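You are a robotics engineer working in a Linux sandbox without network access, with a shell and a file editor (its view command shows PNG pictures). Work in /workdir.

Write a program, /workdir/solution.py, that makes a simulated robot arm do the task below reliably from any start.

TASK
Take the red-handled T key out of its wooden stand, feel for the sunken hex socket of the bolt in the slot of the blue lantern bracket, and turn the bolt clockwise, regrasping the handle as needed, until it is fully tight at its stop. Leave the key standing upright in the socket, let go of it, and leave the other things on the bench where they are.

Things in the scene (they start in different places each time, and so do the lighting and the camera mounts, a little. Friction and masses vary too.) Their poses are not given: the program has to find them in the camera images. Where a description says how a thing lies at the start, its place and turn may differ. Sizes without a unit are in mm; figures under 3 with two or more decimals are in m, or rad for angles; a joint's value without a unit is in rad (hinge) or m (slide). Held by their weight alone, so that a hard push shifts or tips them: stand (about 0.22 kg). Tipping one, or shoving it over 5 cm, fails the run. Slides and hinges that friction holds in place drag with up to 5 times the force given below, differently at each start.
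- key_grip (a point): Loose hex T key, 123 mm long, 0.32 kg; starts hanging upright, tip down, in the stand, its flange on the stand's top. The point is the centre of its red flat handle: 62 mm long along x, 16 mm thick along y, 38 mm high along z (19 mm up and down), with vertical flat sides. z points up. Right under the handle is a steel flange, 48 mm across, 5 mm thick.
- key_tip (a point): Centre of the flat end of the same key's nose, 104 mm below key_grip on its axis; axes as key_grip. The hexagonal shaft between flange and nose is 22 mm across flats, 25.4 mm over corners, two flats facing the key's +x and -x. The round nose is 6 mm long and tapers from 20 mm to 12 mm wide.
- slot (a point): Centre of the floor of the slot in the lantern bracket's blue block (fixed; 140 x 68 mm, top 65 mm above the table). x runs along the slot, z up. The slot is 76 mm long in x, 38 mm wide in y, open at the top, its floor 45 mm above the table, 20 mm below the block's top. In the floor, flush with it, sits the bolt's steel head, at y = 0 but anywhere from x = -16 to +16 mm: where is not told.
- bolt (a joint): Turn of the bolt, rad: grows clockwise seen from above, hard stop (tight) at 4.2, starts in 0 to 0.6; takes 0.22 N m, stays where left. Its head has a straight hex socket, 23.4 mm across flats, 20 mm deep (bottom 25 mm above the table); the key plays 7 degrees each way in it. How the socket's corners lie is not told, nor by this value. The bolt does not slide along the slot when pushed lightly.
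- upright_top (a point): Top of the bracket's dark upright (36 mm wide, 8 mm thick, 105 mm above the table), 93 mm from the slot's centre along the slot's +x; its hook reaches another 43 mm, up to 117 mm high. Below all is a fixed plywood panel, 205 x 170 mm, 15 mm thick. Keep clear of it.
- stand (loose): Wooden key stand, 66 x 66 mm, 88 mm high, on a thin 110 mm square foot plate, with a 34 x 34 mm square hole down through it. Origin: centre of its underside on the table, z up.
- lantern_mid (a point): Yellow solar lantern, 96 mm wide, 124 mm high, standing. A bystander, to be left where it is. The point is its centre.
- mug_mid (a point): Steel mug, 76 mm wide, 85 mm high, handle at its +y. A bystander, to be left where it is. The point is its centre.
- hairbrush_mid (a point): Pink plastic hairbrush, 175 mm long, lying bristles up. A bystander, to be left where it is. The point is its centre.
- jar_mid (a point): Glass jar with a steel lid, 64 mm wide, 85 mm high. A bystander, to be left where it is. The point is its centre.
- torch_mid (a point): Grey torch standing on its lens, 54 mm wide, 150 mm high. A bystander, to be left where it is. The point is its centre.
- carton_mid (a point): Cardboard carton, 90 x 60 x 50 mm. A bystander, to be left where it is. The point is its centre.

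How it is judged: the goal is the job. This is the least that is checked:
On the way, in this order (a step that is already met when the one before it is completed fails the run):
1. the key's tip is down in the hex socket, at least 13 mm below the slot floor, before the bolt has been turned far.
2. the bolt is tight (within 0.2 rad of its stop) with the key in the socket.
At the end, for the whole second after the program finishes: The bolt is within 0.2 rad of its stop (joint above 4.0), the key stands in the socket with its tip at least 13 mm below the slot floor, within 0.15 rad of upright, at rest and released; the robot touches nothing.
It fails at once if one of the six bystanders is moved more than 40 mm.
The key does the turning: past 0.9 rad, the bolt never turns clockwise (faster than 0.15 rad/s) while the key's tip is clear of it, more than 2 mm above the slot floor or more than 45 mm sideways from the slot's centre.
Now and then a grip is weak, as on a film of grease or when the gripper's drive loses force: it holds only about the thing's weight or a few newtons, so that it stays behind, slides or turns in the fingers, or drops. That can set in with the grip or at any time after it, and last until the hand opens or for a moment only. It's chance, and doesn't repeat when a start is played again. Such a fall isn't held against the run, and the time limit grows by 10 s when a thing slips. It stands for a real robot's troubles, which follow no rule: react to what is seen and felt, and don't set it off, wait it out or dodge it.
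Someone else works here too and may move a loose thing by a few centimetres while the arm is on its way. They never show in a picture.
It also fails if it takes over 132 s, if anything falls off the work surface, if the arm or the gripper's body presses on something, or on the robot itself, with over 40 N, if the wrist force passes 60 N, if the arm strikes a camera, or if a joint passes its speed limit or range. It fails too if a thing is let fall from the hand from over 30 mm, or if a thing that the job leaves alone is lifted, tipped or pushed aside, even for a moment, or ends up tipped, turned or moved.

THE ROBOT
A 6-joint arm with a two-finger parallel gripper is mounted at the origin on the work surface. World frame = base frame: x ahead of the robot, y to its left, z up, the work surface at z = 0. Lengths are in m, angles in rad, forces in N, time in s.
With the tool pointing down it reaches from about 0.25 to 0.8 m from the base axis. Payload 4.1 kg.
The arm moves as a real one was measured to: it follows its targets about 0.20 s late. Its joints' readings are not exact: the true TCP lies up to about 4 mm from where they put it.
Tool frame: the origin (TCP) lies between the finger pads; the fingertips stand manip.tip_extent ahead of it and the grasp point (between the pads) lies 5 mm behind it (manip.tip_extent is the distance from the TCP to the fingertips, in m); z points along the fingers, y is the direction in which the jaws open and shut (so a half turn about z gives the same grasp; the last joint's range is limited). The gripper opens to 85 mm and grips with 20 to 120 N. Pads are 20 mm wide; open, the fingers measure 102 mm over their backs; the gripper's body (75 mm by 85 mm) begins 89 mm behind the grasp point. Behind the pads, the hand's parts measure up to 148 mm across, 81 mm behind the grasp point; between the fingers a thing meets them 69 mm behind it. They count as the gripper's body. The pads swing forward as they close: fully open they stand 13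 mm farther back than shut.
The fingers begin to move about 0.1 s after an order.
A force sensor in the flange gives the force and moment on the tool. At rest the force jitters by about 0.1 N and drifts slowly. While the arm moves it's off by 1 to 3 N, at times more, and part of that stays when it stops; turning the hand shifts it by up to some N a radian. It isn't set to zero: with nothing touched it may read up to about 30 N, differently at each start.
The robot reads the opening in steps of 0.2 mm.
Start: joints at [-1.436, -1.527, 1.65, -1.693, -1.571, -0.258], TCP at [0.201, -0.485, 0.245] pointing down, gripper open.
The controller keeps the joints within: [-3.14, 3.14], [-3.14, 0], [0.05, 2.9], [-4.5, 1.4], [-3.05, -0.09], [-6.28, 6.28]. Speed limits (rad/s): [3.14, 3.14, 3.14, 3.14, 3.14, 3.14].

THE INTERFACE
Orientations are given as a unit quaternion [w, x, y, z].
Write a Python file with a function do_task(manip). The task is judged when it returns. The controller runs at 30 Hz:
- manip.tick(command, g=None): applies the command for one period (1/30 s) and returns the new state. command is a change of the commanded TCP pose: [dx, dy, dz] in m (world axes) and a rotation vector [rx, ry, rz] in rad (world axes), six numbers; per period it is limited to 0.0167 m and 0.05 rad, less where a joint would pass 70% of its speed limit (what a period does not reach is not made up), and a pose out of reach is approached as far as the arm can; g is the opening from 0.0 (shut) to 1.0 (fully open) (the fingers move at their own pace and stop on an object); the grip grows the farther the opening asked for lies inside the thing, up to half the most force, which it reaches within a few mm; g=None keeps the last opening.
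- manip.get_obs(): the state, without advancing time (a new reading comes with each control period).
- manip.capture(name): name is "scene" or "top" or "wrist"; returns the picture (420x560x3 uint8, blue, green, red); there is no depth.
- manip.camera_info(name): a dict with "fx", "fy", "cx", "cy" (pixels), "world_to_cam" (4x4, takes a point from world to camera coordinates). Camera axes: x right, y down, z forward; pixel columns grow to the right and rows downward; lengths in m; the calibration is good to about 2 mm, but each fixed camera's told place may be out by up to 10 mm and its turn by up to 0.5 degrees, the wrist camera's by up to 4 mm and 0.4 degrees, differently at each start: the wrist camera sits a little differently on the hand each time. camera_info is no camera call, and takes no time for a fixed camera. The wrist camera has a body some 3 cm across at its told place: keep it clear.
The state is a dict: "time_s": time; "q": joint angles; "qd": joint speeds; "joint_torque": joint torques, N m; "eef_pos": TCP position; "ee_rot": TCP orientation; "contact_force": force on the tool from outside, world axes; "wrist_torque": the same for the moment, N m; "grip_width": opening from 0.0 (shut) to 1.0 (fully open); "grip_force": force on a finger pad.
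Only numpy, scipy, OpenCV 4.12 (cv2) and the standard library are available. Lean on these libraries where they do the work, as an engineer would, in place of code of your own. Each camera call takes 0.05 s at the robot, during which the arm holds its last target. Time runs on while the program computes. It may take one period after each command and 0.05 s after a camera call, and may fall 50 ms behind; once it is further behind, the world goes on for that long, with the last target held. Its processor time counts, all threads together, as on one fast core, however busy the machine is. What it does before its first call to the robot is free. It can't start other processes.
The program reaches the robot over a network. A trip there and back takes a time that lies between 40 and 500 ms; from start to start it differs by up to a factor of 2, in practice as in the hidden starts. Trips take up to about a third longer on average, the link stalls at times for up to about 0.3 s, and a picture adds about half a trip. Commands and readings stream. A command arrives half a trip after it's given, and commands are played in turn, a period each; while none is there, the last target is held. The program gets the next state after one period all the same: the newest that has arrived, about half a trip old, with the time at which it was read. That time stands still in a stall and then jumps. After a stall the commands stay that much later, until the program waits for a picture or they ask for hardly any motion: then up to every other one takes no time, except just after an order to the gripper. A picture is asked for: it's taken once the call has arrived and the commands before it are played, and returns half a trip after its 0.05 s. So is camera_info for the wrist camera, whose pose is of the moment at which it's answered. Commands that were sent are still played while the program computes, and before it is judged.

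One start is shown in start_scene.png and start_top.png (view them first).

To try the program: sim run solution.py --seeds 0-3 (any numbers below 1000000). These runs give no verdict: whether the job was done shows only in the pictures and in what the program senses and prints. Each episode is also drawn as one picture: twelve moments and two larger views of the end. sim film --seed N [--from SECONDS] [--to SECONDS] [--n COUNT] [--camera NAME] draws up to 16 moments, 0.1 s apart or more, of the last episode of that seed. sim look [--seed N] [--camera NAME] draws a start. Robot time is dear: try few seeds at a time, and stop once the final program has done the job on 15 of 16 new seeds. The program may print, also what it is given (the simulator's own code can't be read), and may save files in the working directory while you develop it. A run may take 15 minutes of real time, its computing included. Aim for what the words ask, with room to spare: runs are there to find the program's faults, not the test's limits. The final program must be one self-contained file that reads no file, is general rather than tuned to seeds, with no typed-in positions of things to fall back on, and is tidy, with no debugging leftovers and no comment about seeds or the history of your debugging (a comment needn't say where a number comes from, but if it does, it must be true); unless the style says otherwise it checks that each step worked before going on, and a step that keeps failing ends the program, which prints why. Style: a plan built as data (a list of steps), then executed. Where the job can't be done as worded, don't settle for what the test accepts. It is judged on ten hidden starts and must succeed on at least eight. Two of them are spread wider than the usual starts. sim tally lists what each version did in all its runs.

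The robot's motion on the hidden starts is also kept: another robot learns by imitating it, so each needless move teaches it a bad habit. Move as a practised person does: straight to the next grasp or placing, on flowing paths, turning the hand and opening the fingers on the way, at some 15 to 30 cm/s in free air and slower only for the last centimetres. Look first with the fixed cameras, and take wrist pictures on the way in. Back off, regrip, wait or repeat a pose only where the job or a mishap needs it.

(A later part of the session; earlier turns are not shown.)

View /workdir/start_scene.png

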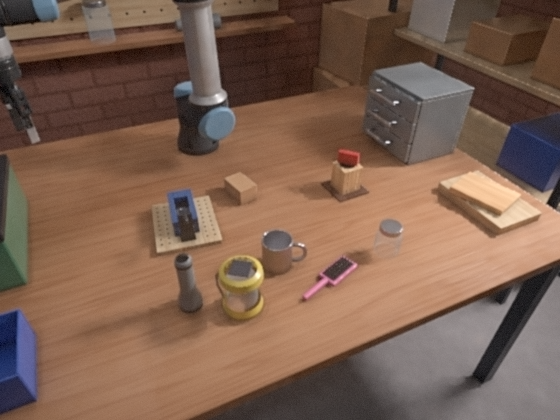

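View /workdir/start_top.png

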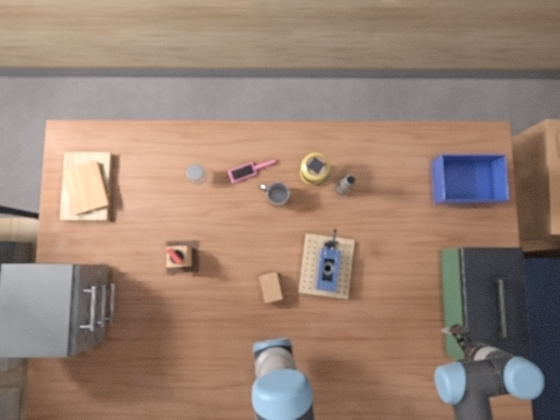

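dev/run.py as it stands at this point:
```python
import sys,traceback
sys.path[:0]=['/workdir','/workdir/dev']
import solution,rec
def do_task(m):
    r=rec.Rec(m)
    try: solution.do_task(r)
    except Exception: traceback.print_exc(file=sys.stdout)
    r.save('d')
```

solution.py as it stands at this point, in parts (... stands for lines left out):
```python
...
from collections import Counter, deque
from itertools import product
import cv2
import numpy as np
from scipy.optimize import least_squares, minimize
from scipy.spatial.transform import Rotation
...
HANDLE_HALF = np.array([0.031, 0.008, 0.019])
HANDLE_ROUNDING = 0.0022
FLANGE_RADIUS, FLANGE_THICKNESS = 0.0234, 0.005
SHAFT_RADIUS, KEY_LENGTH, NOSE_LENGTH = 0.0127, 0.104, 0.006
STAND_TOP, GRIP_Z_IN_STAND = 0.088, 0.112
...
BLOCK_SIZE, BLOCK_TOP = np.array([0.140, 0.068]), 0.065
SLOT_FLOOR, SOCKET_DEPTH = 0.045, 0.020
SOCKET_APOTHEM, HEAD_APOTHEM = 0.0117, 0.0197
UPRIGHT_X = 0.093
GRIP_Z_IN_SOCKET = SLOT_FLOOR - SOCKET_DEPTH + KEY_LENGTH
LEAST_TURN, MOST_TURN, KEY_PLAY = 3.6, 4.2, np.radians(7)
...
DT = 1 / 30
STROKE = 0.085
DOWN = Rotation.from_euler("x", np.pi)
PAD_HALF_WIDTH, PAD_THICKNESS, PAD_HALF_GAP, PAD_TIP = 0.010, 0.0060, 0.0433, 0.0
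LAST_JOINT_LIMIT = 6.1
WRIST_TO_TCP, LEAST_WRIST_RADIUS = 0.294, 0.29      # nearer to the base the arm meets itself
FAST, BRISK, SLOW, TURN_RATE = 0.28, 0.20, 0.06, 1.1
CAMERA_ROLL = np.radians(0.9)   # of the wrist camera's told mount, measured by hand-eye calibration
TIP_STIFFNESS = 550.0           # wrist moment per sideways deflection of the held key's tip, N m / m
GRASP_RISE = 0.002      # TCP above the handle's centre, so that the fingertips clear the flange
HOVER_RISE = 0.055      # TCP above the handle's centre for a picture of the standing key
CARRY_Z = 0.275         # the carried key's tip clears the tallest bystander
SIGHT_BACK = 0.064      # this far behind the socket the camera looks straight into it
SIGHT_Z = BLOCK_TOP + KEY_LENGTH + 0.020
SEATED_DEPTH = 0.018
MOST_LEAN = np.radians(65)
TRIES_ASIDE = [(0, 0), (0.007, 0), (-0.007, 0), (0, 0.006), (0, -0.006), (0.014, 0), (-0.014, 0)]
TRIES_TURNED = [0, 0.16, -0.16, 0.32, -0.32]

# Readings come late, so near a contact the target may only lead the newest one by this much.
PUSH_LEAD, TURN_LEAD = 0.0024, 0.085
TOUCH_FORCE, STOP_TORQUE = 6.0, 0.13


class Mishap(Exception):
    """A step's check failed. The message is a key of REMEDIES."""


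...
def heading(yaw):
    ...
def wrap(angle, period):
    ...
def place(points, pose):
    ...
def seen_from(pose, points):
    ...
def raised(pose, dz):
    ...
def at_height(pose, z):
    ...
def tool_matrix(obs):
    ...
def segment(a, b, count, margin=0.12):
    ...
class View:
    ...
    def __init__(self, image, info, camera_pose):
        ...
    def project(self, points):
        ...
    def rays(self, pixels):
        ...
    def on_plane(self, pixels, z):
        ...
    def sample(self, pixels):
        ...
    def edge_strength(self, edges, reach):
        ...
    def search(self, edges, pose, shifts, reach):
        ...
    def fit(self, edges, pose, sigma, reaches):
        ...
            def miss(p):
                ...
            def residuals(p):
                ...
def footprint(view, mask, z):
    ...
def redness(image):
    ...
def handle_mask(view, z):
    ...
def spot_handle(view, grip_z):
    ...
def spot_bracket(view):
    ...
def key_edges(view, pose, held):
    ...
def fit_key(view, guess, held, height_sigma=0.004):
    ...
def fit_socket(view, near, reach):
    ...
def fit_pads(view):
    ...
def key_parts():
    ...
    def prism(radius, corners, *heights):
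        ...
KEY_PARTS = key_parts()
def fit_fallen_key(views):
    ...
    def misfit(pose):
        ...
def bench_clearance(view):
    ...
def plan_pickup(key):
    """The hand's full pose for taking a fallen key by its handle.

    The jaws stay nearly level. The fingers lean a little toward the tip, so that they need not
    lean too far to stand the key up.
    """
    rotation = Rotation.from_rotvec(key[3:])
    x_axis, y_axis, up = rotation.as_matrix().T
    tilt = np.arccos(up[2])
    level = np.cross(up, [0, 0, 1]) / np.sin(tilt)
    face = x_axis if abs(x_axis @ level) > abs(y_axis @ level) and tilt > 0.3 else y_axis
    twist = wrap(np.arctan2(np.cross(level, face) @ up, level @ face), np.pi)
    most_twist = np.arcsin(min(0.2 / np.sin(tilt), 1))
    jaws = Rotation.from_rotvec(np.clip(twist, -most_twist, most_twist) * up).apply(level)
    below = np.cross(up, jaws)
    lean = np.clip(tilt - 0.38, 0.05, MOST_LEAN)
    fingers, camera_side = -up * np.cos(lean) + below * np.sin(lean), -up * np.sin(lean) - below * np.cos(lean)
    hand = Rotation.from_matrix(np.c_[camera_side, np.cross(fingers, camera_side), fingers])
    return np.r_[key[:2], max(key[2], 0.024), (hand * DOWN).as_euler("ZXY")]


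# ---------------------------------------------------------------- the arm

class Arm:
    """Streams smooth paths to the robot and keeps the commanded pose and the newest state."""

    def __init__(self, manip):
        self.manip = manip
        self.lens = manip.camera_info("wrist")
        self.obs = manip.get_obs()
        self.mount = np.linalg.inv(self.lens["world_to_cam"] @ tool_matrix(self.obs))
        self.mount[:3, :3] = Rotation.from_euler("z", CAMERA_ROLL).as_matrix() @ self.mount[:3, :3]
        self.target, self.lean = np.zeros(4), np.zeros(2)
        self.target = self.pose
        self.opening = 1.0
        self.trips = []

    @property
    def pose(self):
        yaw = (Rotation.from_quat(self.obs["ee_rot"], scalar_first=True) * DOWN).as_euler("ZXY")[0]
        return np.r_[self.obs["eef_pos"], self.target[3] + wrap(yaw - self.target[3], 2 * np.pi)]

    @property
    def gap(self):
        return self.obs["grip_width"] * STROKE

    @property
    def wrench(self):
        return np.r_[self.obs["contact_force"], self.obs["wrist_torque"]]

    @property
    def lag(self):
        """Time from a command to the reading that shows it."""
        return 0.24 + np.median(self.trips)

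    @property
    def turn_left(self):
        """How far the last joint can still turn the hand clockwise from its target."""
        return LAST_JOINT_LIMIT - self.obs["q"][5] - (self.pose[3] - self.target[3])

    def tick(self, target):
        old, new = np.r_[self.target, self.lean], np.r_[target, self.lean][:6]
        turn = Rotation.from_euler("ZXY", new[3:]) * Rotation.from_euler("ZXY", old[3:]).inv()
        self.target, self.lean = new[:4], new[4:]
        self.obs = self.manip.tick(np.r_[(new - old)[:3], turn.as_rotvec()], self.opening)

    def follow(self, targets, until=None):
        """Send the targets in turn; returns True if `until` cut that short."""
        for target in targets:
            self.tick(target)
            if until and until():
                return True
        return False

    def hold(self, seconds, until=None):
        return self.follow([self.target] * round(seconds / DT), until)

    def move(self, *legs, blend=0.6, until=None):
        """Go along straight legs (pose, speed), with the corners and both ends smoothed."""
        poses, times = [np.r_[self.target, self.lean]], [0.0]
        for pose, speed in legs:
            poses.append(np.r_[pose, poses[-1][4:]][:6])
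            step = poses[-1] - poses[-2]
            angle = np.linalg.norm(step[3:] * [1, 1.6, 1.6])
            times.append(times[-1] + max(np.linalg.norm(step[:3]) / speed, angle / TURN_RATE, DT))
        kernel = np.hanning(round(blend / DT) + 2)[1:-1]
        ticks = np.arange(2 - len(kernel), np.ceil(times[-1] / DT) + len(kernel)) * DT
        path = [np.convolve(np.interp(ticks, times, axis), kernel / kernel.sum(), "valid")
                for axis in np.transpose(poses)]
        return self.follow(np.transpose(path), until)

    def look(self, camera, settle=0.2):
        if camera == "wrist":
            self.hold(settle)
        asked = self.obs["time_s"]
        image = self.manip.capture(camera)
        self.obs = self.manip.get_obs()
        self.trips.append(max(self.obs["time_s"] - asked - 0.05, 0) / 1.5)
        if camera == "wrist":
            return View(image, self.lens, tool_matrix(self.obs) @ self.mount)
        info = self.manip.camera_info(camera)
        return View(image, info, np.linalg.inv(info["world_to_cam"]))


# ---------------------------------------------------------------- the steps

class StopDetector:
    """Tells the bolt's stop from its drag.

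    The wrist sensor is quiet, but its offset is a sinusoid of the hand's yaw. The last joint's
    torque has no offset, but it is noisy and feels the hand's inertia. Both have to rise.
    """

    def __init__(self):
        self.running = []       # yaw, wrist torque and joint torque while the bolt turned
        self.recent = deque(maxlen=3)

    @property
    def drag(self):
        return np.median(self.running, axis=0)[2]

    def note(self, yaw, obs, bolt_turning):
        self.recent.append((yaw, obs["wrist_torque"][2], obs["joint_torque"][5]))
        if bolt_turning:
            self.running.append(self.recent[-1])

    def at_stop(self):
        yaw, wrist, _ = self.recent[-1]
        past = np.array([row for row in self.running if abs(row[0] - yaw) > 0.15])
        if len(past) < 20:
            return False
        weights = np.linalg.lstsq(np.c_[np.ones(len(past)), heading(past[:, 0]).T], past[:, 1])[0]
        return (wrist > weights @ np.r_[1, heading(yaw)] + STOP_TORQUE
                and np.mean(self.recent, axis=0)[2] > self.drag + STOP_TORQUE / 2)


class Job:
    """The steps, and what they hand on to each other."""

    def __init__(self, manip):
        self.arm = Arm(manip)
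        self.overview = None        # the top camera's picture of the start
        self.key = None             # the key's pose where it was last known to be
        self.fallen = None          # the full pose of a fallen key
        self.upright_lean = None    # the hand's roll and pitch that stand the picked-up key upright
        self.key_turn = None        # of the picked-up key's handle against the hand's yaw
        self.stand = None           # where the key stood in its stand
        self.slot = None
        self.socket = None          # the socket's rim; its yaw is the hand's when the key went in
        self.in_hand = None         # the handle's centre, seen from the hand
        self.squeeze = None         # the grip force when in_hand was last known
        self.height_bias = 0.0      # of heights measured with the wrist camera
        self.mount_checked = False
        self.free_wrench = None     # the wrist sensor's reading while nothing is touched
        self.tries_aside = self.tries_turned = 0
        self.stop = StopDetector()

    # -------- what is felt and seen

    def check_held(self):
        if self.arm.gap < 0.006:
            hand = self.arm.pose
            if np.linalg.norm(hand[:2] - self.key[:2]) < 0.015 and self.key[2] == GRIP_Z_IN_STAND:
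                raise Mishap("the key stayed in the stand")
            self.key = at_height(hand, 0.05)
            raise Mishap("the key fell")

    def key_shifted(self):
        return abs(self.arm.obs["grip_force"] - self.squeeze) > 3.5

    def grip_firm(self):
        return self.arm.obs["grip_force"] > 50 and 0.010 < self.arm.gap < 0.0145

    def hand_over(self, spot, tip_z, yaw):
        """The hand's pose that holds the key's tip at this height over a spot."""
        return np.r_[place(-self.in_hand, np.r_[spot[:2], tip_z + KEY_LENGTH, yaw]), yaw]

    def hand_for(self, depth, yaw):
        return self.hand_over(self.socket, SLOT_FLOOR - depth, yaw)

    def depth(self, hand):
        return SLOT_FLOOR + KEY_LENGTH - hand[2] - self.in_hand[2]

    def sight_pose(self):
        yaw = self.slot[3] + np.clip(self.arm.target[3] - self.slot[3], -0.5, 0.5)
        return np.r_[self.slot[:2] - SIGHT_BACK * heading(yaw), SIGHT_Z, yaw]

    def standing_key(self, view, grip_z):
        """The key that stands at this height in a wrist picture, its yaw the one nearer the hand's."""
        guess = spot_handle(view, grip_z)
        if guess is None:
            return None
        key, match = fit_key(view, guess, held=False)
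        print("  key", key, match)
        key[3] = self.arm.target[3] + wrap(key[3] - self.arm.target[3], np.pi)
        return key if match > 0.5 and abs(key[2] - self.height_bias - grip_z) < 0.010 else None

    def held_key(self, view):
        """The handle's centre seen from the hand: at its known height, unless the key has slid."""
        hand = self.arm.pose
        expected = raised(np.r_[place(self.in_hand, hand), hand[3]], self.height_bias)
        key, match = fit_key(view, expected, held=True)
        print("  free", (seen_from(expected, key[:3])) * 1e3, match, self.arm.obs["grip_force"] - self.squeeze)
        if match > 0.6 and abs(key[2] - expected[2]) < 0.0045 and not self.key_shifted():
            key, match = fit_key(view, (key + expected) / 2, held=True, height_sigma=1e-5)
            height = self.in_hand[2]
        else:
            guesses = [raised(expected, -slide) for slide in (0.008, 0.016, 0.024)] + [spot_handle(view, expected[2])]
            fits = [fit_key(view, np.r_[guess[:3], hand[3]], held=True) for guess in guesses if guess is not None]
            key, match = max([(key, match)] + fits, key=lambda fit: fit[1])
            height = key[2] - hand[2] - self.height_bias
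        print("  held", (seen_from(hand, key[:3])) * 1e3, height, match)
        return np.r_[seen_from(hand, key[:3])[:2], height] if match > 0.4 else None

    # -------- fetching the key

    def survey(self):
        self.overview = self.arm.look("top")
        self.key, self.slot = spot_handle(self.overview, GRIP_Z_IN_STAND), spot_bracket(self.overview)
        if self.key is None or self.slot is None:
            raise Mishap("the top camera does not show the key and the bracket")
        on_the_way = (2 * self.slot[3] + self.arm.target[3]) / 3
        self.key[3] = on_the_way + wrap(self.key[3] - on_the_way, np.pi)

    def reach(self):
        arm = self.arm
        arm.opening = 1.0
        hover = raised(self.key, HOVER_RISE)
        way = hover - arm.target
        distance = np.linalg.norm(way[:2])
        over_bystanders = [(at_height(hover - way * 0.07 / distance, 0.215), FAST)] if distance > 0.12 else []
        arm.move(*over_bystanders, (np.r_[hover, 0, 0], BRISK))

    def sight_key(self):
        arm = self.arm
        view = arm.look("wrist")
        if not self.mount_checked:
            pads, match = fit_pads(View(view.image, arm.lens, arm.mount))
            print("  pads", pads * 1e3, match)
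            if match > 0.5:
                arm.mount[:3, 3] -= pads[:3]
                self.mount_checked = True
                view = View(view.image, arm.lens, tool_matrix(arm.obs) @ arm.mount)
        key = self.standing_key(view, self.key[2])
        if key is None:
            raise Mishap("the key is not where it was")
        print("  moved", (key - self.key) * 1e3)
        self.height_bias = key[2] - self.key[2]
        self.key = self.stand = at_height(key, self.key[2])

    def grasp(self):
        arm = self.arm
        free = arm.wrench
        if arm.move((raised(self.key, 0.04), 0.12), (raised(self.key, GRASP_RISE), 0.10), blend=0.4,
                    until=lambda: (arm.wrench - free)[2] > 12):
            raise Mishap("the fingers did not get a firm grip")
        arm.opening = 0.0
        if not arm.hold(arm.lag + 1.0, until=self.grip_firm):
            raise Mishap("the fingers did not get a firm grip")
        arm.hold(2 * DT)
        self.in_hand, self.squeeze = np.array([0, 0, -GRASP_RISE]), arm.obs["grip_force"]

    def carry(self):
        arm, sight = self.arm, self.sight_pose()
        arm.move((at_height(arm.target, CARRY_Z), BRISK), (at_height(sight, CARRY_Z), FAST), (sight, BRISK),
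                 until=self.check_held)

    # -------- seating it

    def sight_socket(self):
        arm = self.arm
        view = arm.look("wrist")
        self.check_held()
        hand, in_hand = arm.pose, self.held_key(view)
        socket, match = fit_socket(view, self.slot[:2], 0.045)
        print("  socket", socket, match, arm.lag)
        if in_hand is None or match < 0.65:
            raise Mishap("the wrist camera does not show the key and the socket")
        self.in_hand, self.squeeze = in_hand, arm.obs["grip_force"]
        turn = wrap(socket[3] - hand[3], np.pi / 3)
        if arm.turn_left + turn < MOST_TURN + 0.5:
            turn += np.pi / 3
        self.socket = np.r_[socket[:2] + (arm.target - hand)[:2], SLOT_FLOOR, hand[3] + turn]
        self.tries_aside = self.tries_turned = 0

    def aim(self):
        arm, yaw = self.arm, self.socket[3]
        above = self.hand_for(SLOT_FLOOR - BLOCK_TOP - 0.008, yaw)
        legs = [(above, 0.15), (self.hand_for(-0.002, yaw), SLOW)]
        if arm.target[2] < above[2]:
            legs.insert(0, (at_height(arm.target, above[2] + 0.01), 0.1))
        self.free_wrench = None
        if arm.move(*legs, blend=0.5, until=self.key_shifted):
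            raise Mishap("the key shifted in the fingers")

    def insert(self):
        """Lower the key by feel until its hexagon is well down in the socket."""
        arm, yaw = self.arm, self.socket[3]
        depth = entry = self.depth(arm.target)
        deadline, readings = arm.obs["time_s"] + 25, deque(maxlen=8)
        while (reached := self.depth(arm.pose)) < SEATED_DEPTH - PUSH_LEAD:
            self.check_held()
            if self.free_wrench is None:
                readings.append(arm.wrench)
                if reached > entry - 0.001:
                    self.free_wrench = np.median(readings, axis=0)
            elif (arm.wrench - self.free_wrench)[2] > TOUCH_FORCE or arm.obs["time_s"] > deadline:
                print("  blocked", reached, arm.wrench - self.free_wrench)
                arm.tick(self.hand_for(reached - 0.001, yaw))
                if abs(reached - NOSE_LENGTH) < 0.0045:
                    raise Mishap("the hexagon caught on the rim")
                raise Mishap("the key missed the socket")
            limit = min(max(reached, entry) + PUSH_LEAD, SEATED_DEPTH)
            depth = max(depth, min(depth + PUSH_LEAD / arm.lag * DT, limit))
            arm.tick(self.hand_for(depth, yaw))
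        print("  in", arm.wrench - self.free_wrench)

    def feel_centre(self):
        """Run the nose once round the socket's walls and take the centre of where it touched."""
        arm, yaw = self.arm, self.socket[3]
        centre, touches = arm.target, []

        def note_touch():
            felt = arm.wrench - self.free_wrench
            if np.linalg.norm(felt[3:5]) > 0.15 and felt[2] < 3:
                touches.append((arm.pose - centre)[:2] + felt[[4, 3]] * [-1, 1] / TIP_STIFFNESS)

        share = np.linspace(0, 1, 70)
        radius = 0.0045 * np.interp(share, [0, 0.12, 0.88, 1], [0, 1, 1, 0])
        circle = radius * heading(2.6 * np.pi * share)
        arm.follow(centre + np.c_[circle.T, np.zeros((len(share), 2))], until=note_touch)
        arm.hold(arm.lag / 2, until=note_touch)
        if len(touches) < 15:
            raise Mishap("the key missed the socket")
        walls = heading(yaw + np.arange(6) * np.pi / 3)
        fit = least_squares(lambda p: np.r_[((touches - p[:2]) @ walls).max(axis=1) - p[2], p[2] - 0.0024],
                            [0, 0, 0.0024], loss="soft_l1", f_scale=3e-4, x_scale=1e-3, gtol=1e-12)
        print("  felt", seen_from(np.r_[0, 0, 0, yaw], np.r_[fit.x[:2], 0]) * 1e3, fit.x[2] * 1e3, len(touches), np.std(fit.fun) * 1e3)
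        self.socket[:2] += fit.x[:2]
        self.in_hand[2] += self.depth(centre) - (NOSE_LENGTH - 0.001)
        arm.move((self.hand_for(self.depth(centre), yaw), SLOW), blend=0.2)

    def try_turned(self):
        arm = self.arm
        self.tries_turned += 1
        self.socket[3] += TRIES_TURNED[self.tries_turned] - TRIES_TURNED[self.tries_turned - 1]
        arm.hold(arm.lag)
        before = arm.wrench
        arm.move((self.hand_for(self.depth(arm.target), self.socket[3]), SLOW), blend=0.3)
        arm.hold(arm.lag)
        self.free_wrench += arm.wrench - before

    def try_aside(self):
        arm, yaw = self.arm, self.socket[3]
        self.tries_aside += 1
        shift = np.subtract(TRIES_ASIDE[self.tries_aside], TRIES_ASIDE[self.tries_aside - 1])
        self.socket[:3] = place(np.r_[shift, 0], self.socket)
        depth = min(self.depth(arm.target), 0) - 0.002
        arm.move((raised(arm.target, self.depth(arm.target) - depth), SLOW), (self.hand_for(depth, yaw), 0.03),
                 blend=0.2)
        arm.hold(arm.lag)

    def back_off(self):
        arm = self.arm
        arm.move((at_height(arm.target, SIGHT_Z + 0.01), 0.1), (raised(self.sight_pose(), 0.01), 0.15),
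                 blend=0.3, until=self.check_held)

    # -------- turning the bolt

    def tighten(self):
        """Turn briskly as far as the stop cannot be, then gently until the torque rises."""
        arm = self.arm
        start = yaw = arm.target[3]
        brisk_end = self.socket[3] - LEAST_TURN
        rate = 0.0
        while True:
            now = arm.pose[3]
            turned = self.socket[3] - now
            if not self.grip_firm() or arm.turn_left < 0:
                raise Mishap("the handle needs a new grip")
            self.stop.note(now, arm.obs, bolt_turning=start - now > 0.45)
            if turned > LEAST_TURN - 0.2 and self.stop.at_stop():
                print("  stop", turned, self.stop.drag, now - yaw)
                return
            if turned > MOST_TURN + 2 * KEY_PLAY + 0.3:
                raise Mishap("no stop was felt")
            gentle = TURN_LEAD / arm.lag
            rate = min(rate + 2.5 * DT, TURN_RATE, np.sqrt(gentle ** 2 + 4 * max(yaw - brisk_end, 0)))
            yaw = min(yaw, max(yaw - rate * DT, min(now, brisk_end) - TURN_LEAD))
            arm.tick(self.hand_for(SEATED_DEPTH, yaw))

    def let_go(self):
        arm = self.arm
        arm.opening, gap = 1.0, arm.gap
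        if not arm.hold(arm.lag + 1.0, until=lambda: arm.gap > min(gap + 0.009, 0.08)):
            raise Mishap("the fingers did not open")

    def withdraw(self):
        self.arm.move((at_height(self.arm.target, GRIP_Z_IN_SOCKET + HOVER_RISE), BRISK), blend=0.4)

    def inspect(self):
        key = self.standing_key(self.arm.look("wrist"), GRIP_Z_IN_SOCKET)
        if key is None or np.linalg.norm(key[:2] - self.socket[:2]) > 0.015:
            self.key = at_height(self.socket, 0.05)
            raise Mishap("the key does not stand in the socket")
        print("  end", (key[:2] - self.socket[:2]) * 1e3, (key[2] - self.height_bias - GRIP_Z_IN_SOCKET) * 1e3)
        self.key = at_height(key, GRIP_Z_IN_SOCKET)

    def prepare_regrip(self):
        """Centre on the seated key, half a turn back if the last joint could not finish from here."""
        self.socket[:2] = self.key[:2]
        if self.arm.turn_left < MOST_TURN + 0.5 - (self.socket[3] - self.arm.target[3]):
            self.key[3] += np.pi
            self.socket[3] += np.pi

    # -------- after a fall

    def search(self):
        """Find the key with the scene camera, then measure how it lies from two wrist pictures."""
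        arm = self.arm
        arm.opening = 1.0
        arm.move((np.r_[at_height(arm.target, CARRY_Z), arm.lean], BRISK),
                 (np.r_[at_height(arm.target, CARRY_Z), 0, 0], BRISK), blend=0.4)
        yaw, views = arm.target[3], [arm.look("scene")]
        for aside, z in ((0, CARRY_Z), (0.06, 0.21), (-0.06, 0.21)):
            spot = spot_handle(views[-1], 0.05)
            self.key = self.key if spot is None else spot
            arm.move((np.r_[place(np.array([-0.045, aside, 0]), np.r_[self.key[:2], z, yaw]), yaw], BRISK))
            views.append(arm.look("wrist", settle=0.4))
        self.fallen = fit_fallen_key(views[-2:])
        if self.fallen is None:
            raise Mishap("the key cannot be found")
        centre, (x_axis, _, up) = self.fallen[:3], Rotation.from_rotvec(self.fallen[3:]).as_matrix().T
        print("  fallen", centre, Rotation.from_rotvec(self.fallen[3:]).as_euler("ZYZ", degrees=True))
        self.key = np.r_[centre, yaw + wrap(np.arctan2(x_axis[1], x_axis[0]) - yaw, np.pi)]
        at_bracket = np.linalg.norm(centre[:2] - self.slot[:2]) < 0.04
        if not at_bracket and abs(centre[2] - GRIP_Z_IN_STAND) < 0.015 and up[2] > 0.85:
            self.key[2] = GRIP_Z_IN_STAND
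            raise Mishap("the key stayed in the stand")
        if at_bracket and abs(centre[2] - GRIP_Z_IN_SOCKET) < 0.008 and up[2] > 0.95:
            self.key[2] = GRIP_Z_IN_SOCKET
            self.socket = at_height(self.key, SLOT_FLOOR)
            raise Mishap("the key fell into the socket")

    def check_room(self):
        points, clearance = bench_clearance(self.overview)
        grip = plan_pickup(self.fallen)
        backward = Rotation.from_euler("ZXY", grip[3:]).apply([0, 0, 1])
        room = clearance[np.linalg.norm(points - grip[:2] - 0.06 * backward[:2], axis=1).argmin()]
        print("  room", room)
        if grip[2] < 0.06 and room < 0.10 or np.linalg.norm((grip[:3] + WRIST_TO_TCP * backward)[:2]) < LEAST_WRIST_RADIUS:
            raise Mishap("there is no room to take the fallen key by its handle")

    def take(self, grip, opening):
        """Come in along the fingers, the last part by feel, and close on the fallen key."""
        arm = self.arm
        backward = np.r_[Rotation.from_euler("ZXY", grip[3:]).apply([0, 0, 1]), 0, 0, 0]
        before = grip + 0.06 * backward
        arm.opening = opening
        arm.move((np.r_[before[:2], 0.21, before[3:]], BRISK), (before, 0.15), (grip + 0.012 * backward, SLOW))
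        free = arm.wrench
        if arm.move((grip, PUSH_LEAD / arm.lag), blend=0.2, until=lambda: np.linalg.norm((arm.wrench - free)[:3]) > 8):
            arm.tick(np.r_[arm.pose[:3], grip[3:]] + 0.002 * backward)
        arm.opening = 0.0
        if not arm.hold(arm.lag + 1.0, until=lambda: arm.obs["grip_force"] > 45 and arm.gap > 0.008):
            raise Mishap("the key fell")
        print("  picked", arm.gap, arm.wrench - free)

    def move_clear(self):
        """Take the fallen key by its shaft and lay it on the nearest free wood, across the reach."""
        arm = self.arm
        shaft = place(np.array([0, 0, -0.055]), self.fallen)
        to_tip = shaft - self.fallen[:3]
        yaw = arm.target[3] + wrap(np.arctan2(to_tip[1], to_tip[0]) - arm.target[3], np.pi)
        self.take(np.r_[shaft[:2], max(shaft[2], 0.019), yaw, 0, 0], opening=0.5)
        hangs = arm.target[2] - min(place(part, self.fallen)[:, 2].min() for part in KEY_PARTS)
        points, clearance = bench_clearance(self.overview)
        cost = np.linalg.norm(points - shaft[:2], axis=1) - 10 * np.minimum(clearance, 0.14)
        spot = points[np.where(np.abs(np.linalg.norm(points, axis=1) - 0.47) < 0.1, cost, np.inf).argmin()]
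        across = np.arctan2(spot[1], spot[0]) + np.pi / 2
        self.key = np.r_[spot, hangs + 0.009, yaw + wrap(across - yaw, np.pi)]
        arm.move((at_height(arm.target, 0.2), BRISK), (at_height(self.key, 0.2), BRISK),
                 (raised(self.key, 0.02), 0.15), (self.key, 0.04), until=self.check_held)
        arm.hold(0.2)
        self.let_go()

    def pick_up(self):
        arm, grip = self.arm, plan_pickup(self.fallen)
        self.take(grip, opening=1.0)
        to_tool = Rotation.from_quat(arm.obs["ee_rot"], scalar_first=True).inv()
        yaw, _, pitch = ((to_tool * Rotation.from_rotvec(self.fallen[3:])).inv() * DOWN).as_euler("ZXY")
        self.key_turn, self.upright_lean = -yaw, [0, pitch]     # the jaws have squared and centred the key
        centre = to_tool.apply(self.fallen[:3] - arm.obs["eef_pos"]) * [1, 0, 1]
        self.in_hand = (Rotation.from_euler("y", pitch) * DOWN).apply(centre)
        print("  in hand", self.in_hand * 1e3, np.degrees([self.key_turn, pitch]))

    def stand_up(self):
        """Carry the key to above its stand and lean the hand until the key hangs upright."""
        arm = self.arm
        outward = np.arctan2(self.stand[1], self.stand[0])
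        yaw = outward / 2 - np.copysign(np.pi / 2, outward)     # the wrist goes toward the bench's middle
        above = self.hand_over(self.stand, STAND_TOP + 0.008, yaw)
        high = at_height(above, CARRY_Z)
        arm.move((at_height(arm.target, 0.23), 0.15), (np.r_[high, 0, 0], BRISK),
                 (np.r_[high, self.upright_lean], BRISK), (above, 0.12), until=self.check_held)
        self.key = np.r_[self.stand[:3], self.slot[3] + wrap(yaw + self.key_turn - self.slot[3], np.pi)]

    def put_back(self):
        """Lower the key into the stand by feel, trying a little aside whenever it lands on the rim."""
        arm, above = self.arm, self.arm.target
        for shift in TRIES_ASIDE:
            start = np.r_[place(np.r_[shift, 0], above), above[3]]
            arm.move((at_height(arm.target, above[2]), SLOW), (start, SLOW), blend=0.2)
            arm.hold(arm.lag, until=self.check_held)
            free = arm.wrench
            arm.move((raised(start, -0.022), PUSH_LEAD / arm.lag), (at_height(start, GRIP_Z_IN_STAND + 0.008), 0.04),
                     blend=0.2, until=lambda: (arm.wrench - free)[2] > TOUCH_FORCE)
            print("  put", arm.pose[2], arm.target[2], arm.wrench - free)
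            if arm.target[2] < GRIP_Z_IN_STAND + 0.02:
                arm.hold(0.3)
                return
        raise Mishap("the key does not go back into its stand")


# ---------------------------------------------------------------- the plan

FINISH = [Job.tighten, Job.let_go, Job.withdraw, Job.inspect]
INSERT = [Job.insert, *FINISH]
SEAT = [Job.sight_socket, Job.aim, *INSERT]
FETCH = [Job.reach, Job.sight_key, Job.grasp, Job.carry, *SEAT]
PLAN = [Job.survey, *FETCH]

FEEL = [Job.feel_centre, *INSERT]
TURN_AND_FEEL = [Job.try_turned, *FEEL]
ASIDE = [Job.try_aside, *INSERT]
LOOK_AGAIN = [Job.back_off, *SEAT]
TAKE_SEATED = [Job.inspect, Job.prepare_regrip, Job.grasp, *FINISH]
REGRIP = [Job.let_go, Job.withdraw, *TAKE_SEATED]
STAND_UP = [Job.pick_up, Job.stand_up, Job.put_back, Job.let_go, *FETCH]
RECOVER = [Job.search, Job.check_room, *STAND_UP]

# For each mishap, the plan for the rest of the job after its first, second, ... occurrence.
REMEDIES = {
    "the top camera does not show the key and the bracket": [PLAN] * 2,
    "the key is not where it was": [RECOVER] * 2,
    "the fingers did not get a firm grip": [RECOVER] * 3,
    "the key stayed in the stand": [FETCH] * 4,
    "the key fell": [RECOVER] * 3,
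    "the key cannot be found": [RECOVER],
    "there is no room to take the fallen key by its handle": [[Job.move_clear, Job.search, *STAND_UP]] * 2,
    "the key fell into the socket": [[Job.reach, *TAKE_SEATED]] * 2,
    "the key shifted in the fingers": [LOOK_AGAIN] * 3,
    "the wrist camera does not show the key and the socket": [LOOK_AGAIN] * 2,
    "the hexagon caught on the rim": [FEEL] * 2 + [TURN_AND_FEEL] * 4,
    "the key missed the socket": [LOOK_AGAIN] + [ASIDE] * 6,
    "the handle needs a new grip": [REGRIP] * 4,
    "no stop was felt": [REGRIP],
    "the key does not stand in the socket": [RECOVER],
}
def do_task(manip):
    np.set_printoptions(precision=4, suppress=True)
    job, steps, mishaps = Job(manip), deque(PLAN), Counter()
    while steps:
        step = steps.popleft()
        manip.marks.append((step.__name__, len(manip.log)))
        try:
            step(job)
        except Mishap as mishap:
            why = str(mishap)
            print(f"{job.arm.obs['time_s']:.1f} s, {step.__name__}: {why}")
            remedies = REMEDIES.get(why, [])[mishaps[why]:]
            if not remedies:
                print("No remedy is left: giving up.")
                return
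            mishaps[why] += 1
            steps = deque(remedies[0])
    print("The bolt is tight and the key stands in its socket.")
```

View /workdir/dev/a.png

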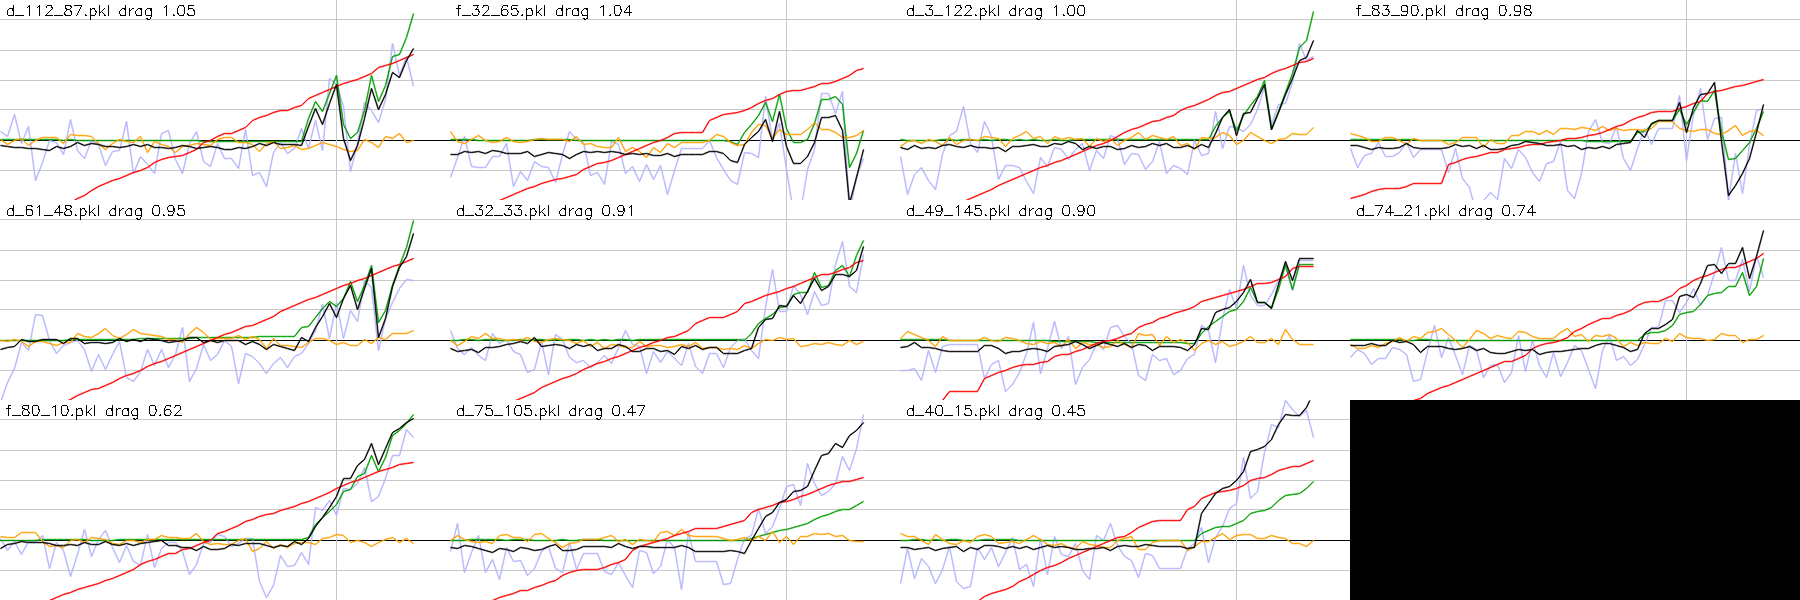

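```bash
cd /workdir && cat > dev/replay.py <<'E'
import pickle,sys,numpy as np
sys.path.insert(0,'.')
import solution as S
for n in sys.argv[1:]:
    d=pickle.load(open(n,'rb'));M=dict(d['marks'])
    if 'tighten' not in M or 'let_go' not in M: continue
    L=d['log'][M['tighten']:M['let_go']+10]
    q=np.array([o['q'][5] for _,_,o in L]);q-=q[0]
    if q[-1]<3: continue
    det=S.StopDetector();W=[];J=[];JL=[]
    for qq,(_,_,o) in zip(q,L):
        det.note(-qq,o,qq>.45)
        past=np.array([r for r in det.running if abs(r[0]+qq)>.15])
        if len(past)<20 or qq<3.4: W.append(-1);J.append(-1);JL.append(-1);continue
        w=np.linalg.lstsq(np.c_[np.ones(len(past)),S.heading(past[:,0]).T],past[:,1])[0]
        W.append(o['wrist_torque'][2]-w@np.r_[1,S.heading(-qq)]);J.append(np.mean(det.recent,axis=0)[2]-det.drag)
    W,J=np.array(W),np.array(J);k=np.argmax(W>.06)
    f=lambda a,b:(np.argmax((W>a)&(J>b))-k) if ((W>a)&(J>b)).any() else None
    print(n[9:],'drag %.2f  pre-stop max W %.3f J %.3f'%(det.drag,W[:k-3].max(),J[:k-3].max()),'ticks',f(.13,.065),f(.10,.03),f(.09,.03),f(.08,.02),np.round(W[k:k+8],2),np.round(J[k:k+8],2))
E
python3 dev/replay.py dev/runs/c_*.pkl dev/runs/d_*.pkl dev/runs/f_32_65.pkl dev/runs/f_83_90.pkl dev/runs/f_80_10.pkl
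```

```text
c_170_51.pkl drag 0.61  pre-stop max W 0.037 J 0.065 ticks 2 1 1 1 [0.08 0.1  0.14 0.23 0.24 0.27 0.31 0.36] [0.05 0.11 0.13 0.15 0.12 0.2  0.23 0.32]
c_21_62.pkl drag 0.47  pre-stop max W 0.010 J 0.060 ticks 2 1 1 1 [0.07 0.11 0.14 0.16 0.18 0.22 0.25 0.28] [0.02 0.09 0.1  0.12 0.14 0.18 0.2  0.2 ]
c_32_33.pkl drag 0.90  pre-stop max W 0.006 J -0.347 ticks None None None None [-1. -1. -1. -1. -1. -1. -1. -1.] [-1. -1. -1. -1. -1. -1. -1. -1.]
c_68_8.pkl drag 0.33  pre-stop max W -0.004 J 0.065 ticks 2 1 1 1 [0.09 0.15 0.18 0.24 0.26 0.31 0.34 0.34] [-0.01  0.06  0.12  0.19  0.21  0.21  0.26  0.29]
c_6_206.pkl drag 0.31  pre-stop max W 0.013 J 0.057 ticks 9 9 1 1 [0.08 0.1  0.1  0.1  0.1  0.1  0.1  0.1 ] [0.04 0.1  0.15 0.18 0.18 0.18 0.18 0.18]
d_112_87.pkl drag 1.03  pre-stop max W 0.018 J 0.053 ticks 3 1 1 1 [ 0.07  0.13  0.08  0.15  0.21  0.03 -0.04  0.01] [0.01 0.04 0.02 0.09 0.13 0.18 0.08 0.01]
d_32_33.pkl drag 0.88  pre-stop max W 0.029 J 0.026 ticks 3 3 1 1 [0.07 0.1  0.1  0.14 0.14 0.18 0.15 0.19] [-0.    0.03  0.12  0.17  0.17  0.15  0.17  0.17]
d_3_122.pkl drag 0.96  pre-stop max W 0.024 J 0.154 ticks 1 0 0 0 [0.11 0.13 0.04 0.12 0.12 0.17 0.22 0.07] [0.05 0.08 0.06 0.08 0.08 0.1  0.15 0.15]
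d_40_15.pkl drag 0.43  pre-stop max W 0.011 J 0.049 ticks 4 0 0 0 [0.12 0.15 0.18 0.2  0.21 0.23 0.26 0.32] [0.03 0.02 0.02 0.02 0.08 0.12 0.19 0.21]
d_49_145.pkl drag 0.88  pre-stop max W 0.010 J 0.061 ticks 4 2 2 2 [0.06 0.06 0.12 0.12 0.13 0.15 0.18 0.23] [0.01 0.04 0.03 0.04 0.08 0.14 0.2  0.2 ]
d_61_48.pkl drag 0.93  pre-stop max W 0.032 J 0.075 ticks 2 2 1 1 [0.06 0.1  0.14 0.1  0.16 0.2  0.12 0.19] [0.02 0.07 0.08 0.11 0.07 0.1  0.08 0.14]
d_74_21.pkl drag 0.71  pre-stop max W 0.011 J 0.033 ticks 2 2 2 1 [0.07 0.09 0.16 0.17 0.16 0.21 0.27 0.27] [0.11 0.14 0.16 0.15 0.17 0.17 0.18 0.2 ]
d_75_105.pkl drag 0.43  pre-stop max W 0.012 J 0.024 ticks 3 1 1 1 [0.07 0.11 0.12 0.16 0.17 0.19 0.2  0.21] [0.09 0.09 0.1  0.1  0.16 0.2  0.2  0.23]
f_32_65.pkl drag 0.99  pre-stop max W 0.004 J 0.054 ticks 3 1 1 1 [ 0.07  0.11  0.04  0.14  0.02 -0.04 -0.04 -0.01] [ 0.01  0.07  0.08  0.12  0.03 -0.04 -0.14 -0.14]
f_83_90.pkl drag 0.95  pre-stop max W 0.020 J 0.063 ticks 4 4 4 1 [0.08 0.09 0.09 0.09 0.15 0.05 0.13 0.18] [0.03 0.05 0.05 0.07 0.1  0.07 0.09 0.09]
f_80_10.pkl drag 0.60  pre-stop max W 0.023 J 0.062 ticks 2 2 1 1 [0.07 0.1  0.13 0.17 0.23 0.23 0.27 0.29] [0.02 0.07 0.14 0.13 0.15 0.16 0.2  0.22]
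```

```bash
cd /workdir && python3 - <<'E'
s=open('solution.py').read()
def rep(a,b,n=1):
    global s
    assert s.count(a)==n,(a,s.count(a))
    s=s.replace(a,b)
rep("TOUCH_FORCE, STOP_TORQUE = 6.0, 0.13","TOUCH_FORCE, STOP_TORQUE = 6.0, 0.09")
rep("self.drag + STOP_TORQUE / 2)","self.drag + STOP_TORQUE / 3)")
rep('''        self.stop = StopDetector()
''','''        self.turned = 0.0           # by the key in the socket, all told
        self.zero_yaw = None        # the seated key's yaw from which `turned` counts
        self.stop = StopDetector()
''')
rep("# the socket's rim; its yaw is the hand's when the key went in","# the socket's rim; its yaw is the hand's as the key goes in")
rep('''        print("  in", arm.wrench - self.free_wrench)
''','''        print("  in", arm.wrench - self.free_wrench)
        self.zero_yaw = yaw + self.turned
''')
a=s.index("    def tighten(self):");b=s.index("    def let_go(self):")
s=s[:a]+'''    def tighten(self):
        """Turn briskly as far as the stop cannot be, then gently until the torque rises."""
        arm = self.arm
        start = yaw = arm.target[3]
        brisk_end, deadline = self.zero_yaw - LEAST_TURN, arm.obs["time_s"] + 30
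        rate, gentle = 0.0, TURN_LEAD / arm.lag
        while self.turned < MOST_TURN + 2 * KEY_PLAY + 0.4 and arm.obs["time_s"] < deadline:
            if not self.grip_firm() or arm.turn_left < 0:
                raise Mishap("the handle needs a new grip")
            now = arm.pose[3]
            self.turned = self.zero_yaw - now
            self.stop.note(now, arm.obs, bolt_turning=start - now > 0.45)
            if self.turned > LEAST_TURN - 0.2 and self.stop.at_stop():
                print(f"Felt the stop after {self.turned:.2f} rad of turning against {self.stop.drag:.2f} N m.")
                return
            rate = min(rate + 2.5 * DT, TURN_RATE, np.sqrt(gentle ** 2 + 4 * max(yaw - brisk_end, 0)))
            yaw = min(yaw, max(yaw - rate * DT, min(now, brisk_end) - TURN_LEAD))
            arm.tick(self.hand_for(SEATED_DEPTH, yaw))
        raise Mishap("no stop was felt")

'''+s[b:]
rep('''        if self.arm.turn_left < MOST_TURN + 0.5 - (self.socket[3] - self.arm.target[3]):
            self.key[3] += np.pi
            self.socket[3] += np.pi
''','''        self.turned = self.zero_yaw - self.key[3]
        if self.arm.turn_left < MOST_TURN + 0.5 - (self.zero_yaw - self.arm.target[3]):
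            self.key[3] += np.pi
            self.zero_yaw += np.pi
''')
rep('''            self.socket = at_height(self.key, SLOT_FLOOR)
            raise Mishap("the key fell into the socket")''','''            self.socket, self.zero_yaw = at_height(self.key, SLOT_FLOOR), self.key[3] + self.turned
            raise Mishap("the key stands loose in the socket")''')
rep('"the key fell into the socket":','"the key stands loose in the socket":')
a=s.index("    def grasp(self):");b=s.index("    def carry(self):")
s=s[:a]+'''    def grasp(self):
        arm, free = self.arm, self.arm.wrench
        blocked = arm.move((raised(self.key, 0.04), 0.12), (raised(self.key, GRASP_RISE), 0.10), blend=0.4,
                           until=lambda: (arm.wrench - free)[2] > 2 * TOUCH_FORCE)
        if not blocked:
            arm.opening = 0.0
        if blocked or not arm.hold(arm.lag + 1.0, until=self.grip_firm):
            raise Mishap("the key in the stand is not gripped firmly" if self.key[2] == GRIP_Z_IN_STAND
                         else "the handle needs a new grip")
        arm.hold(2 * DT)
        self.in_hand, self.squeeze = np.array([0, 0, -GRASP_RISE]), arm.obs["grip_force"]

'''+s[b:]
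rep('''"the fingers did not get a firm grip": [RECOVER] * 3''','''"the key in the stand is not gripped firmly": [[Job.let_go, *FETCH]] * 3''')
rep('''        manip.marks.append((step.__name__, len(manip.log)))
''','')
open('solution.py','w').write(s)
E
cat >> dev/rec.py <<'E'
def mark_steps(S,r):
    import functools
    cache={}
    def w(f):
        if f not in cache:
            @functools.wraps(f)
            def g(job):
                r.marks.append((f.__name__,len(r.log)));return f(job)
            cache[f]=g
        return cache[f]
    un=lambda f:getattr(f,'__wrapped__',f)
    S.PLAN=[w(un(f)) for f in S.PLAN]
    S.REMEDIES={k:[[w(un(f)) for f in p] for p in v] for k,v in S.REMEDIES.items()}
E
sed -i 's/    r=rec.Rec(m)/    r=rec.Rec(m);rec.mark_steps(solution,r)/' dev/run.py
sed -i 's/    r=Drop(m)/    r=Drop(m);rec.mark_steps(S,r)/' dev/drop.py
cat > dev/weak.py <<'E'
import sys,traceback
sys.path[:0]=['/workdir','/workdir/dev']
import solution as S,rec,numpy as np
class Weak(rec.Rec):
    n=None;over=False
    def tick(s,c,g=None):
        if s.n is None and s.marks and s.marks[-1][0]=='tighten':
            s.n=len(s.log)+int(10+(abs(s.o0['contact_force'][0])*1000)%130);print('weak at',s.n-len(s.log))
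        if s.n and s.n<=len(s.log) and not s.over:
            if g>.5: s.over=True
            else: g=.27
        return super().tick(c,g)
def do_task(m):
    r=Weak(m);rec.mark_steps(S,r)
    try: S.do_task(r)
    except Exception: traceback.print_exc(file=sys.stdout)
    r.save('w')
E
sim run dev/weak.py --seeds 19-22
```

```text
seed 19: ran (30.34 s, 0.07 s of it while the program computed)
  peaks (forces smoothed over 0.04 s; joint_speed as a share of its limit): {'wrist_N': 8.95, 'joint_speed': 0.35}
  printed:
      pads [-0.9597 -3.0099  0.0597 15.7178] 0.83
      key [ 0.3777 -0.2832  0.112  -0.105 ] 0.847457627118644
      moved [ -8.0788 -14.8287   0.0028 -45.3121]
      free [-0.8924 -0.1497 -0.9805] 0.9230769230769231 -0.7967770099639893
      held [-0.6856 -0.1103 -2.4893] -0.002 0.9487179487179487
      socket [0.385  0.293  0.045  0.5399] 0.8738592863082886 0.49
      in [-0.2864  0.7632 -0.1703  0.0599  0.1095 -0.0021]
    weak at 60
    17.6 s, tighten: the handle needs a new grip
      key [0.3836 0.2927 0.1319 0.5271] 0.8813559322033898
      end [-1.5442 -0.4315] 2.9006513531066034
    Felt the stop after 4.07 rad of turning against 0.69 N m.
      key [ 0.3837  0.2938  0.132  -1.2748] 0.7796610169491526
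      end [0.1582 1.1134] 3.0461920860126446
    The bolt is tight and the key stands in its socket.
    /workdir/dev/runs/w_62_161.pkl
seed 20: ran (36.41 s, 0.07 s of it while the program computed)
  peaks (forces smoothed over 0.04 s; joint_speed as a share of its limit): {'wrist_N': 9.89, 'joint_speed': 0.35}
  printed:
      pads [ 0.6309 -0.7714 -2.4206 10.8369] 0.73
      key [ 0.5773 -0.276   0.106   0.2621] 0.5169491525423728
      moved [  1.155    4.7693  -5.9562 -56.0804]
      free [-0.2147 -0.0171  4.496 ] 0.8076923076923077 -0.7665646076202393
      held [-0.909  -0.2696 -5.7057] -0.002 0.6410256410256411
      socket [0.419  0.1942 0.045  0.1206] 0.8833009600639343 0.6066666666666665
      in [ 0.6858  0.1165  0.4963 -0.0392  0.0203 -0.0017]
    weak at 34
    18.4 s, tighten: the handle needs a new grip
      key [ 0.4203  0.1945  0.1311 -0.9071] 0.7711864406779662
      end [1.0783 0.2949] 8.097319240627481
    22.9 s, tighten: the handle needs a new grip
      key [ 0.4194  0.1946  0.1315 -0.953 ] 0.8135593220338984
      end [-0.8809  0.0925] 8.472070262781545
    Felt the stop after 3.96 rad of turning against 0.64 N m.
      key [ 0.4207  0.1929  0.1302 -0.4624] 0.7372881355932204
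      end [ 1.353  -1.6868] 7.117932050840409
    The bolt is tight and the key stands in its socket.
    /workdir/dev/runs/w_160_31.pkl
seed 21: ran (29.5 s, 0.07 s of it while the program computed)
  peaks (forces smoothed over 0.04 s; joint_speed as a share of its limit): {'wrist_N': 5.68, 'joint_speed': 0.35}
  printed:
      pads [ 1.0974 -0.5644 -1.1999 15.5549] 0.8
      key [0.5251 0.1502 0.1107 0.135 ] 0.7966101694915254
      moved [-7.9898 -8.0808 -1.2516 -6.4952]
      free [-1.5199  0.0143  0.2585] 0.8846153846153846 -0.6768929958343506
      held [-1.5637 -0.0076 -3.1207] -0.002 0.8846153846153846
      socket [ 0.5166 -0.2533  0.045   0.6534] 0.854239284992218 0.478933333333333
      in [ 0.6006 -0.107   0.6223 -0.0104  0.0091 -0.0088]
    weak at 23
    16.9 s, tighten: the handle needs a new grip
      key [ 0.5165 -0.2532  0.1316  0.1058] 0.7542372881355932
      end [-0.2312  0.1899] 3.8975430786805934
    Felt the stop after 3.95 rad of turning against 0.26 N m.
      key [ 0.5159 -0.2524  0.1309 -0.0638] 0.7627118644067796
      end [-0.6268  0.8004] 3.1393667601544992
    The bolt is tight and the key stands in its socket.
    /workdir/dev/runs/w_94_12.pkl
seed 22: ran (42.07 s, 0.08 s of it while the program computed)
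  peaks (forces smoothed over 0.04 s; joint_speed as a share of its limit): {'wrist_N': 9.95, 'joint_speed': 0.35}
  printed:
      pads [-1.6869 -0.2831  0.8545  5.8498] 0.79
      key [ 0.469  -0.3172  0.1113  0.4358] 0.8813559322033898
      moved [ 9.1912 -1.5688 -0.6912  4.626 ]
    7.1 s, carry: the key stayed in the stand
      key [ 0.4675 -0.318   0.1107  0.4295] 0.864406779661017
      moved [-1.484  -0.8445 -1.3412 -6.2729]
      free [-0.5544 -0.0398 -0.351 ] 0.9358974358974359 -0.6002604961395264
      held [-0.4809 -0.0214 -3.5175] -0.002 0.9230769230769231
      socket [0.4724 0.3525 0.045  0.3714] 0.8514929413795471 0.6094333333333333
      blocked 0.006053644260267109 [-1.1293 -0.5362  6.1377 -0.0885  0.2773  0.0234]
    20.1 s, insert: the hexagon caught on the rim
      felt [-1.586  -0.7122  0.    ] 2.0481571784907007 62 0.5984111981289403
      in [ 0.0268  0.5711  0.6694  0.0502 -0.0992 -0.0134]
    weak at 48
    28.5 s, tighten: the handle needs a new grip
      key [ 0.4714  0.3507  0.1323 -1.2851] 0.7966101694915254
      end [-0.0222 -0.6784] 4.595077231221934
    Felt the stop after 3.92 rad of turning against 0.60 N m.
      key [ 0.4703  0.352   0.1321 -0.2309] 0.7796610169491526
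      end [-1.014   1.3702] 4.4801111008782595
    The bolt is tight and the key stands in its socket.
    /workdir/dev/runs/w_61_272.pkl
seed 19 drawn, picture: /workdir/pics/film_55_19.png
seed 20 drawn, picture: /workdir/pics/film_55_20.png
seed 21 drawn, picture: /workdir/pics/film_55_21.png
seed 22 drawn, picture: /workdir/pics/film_55_22.png
4 run
```

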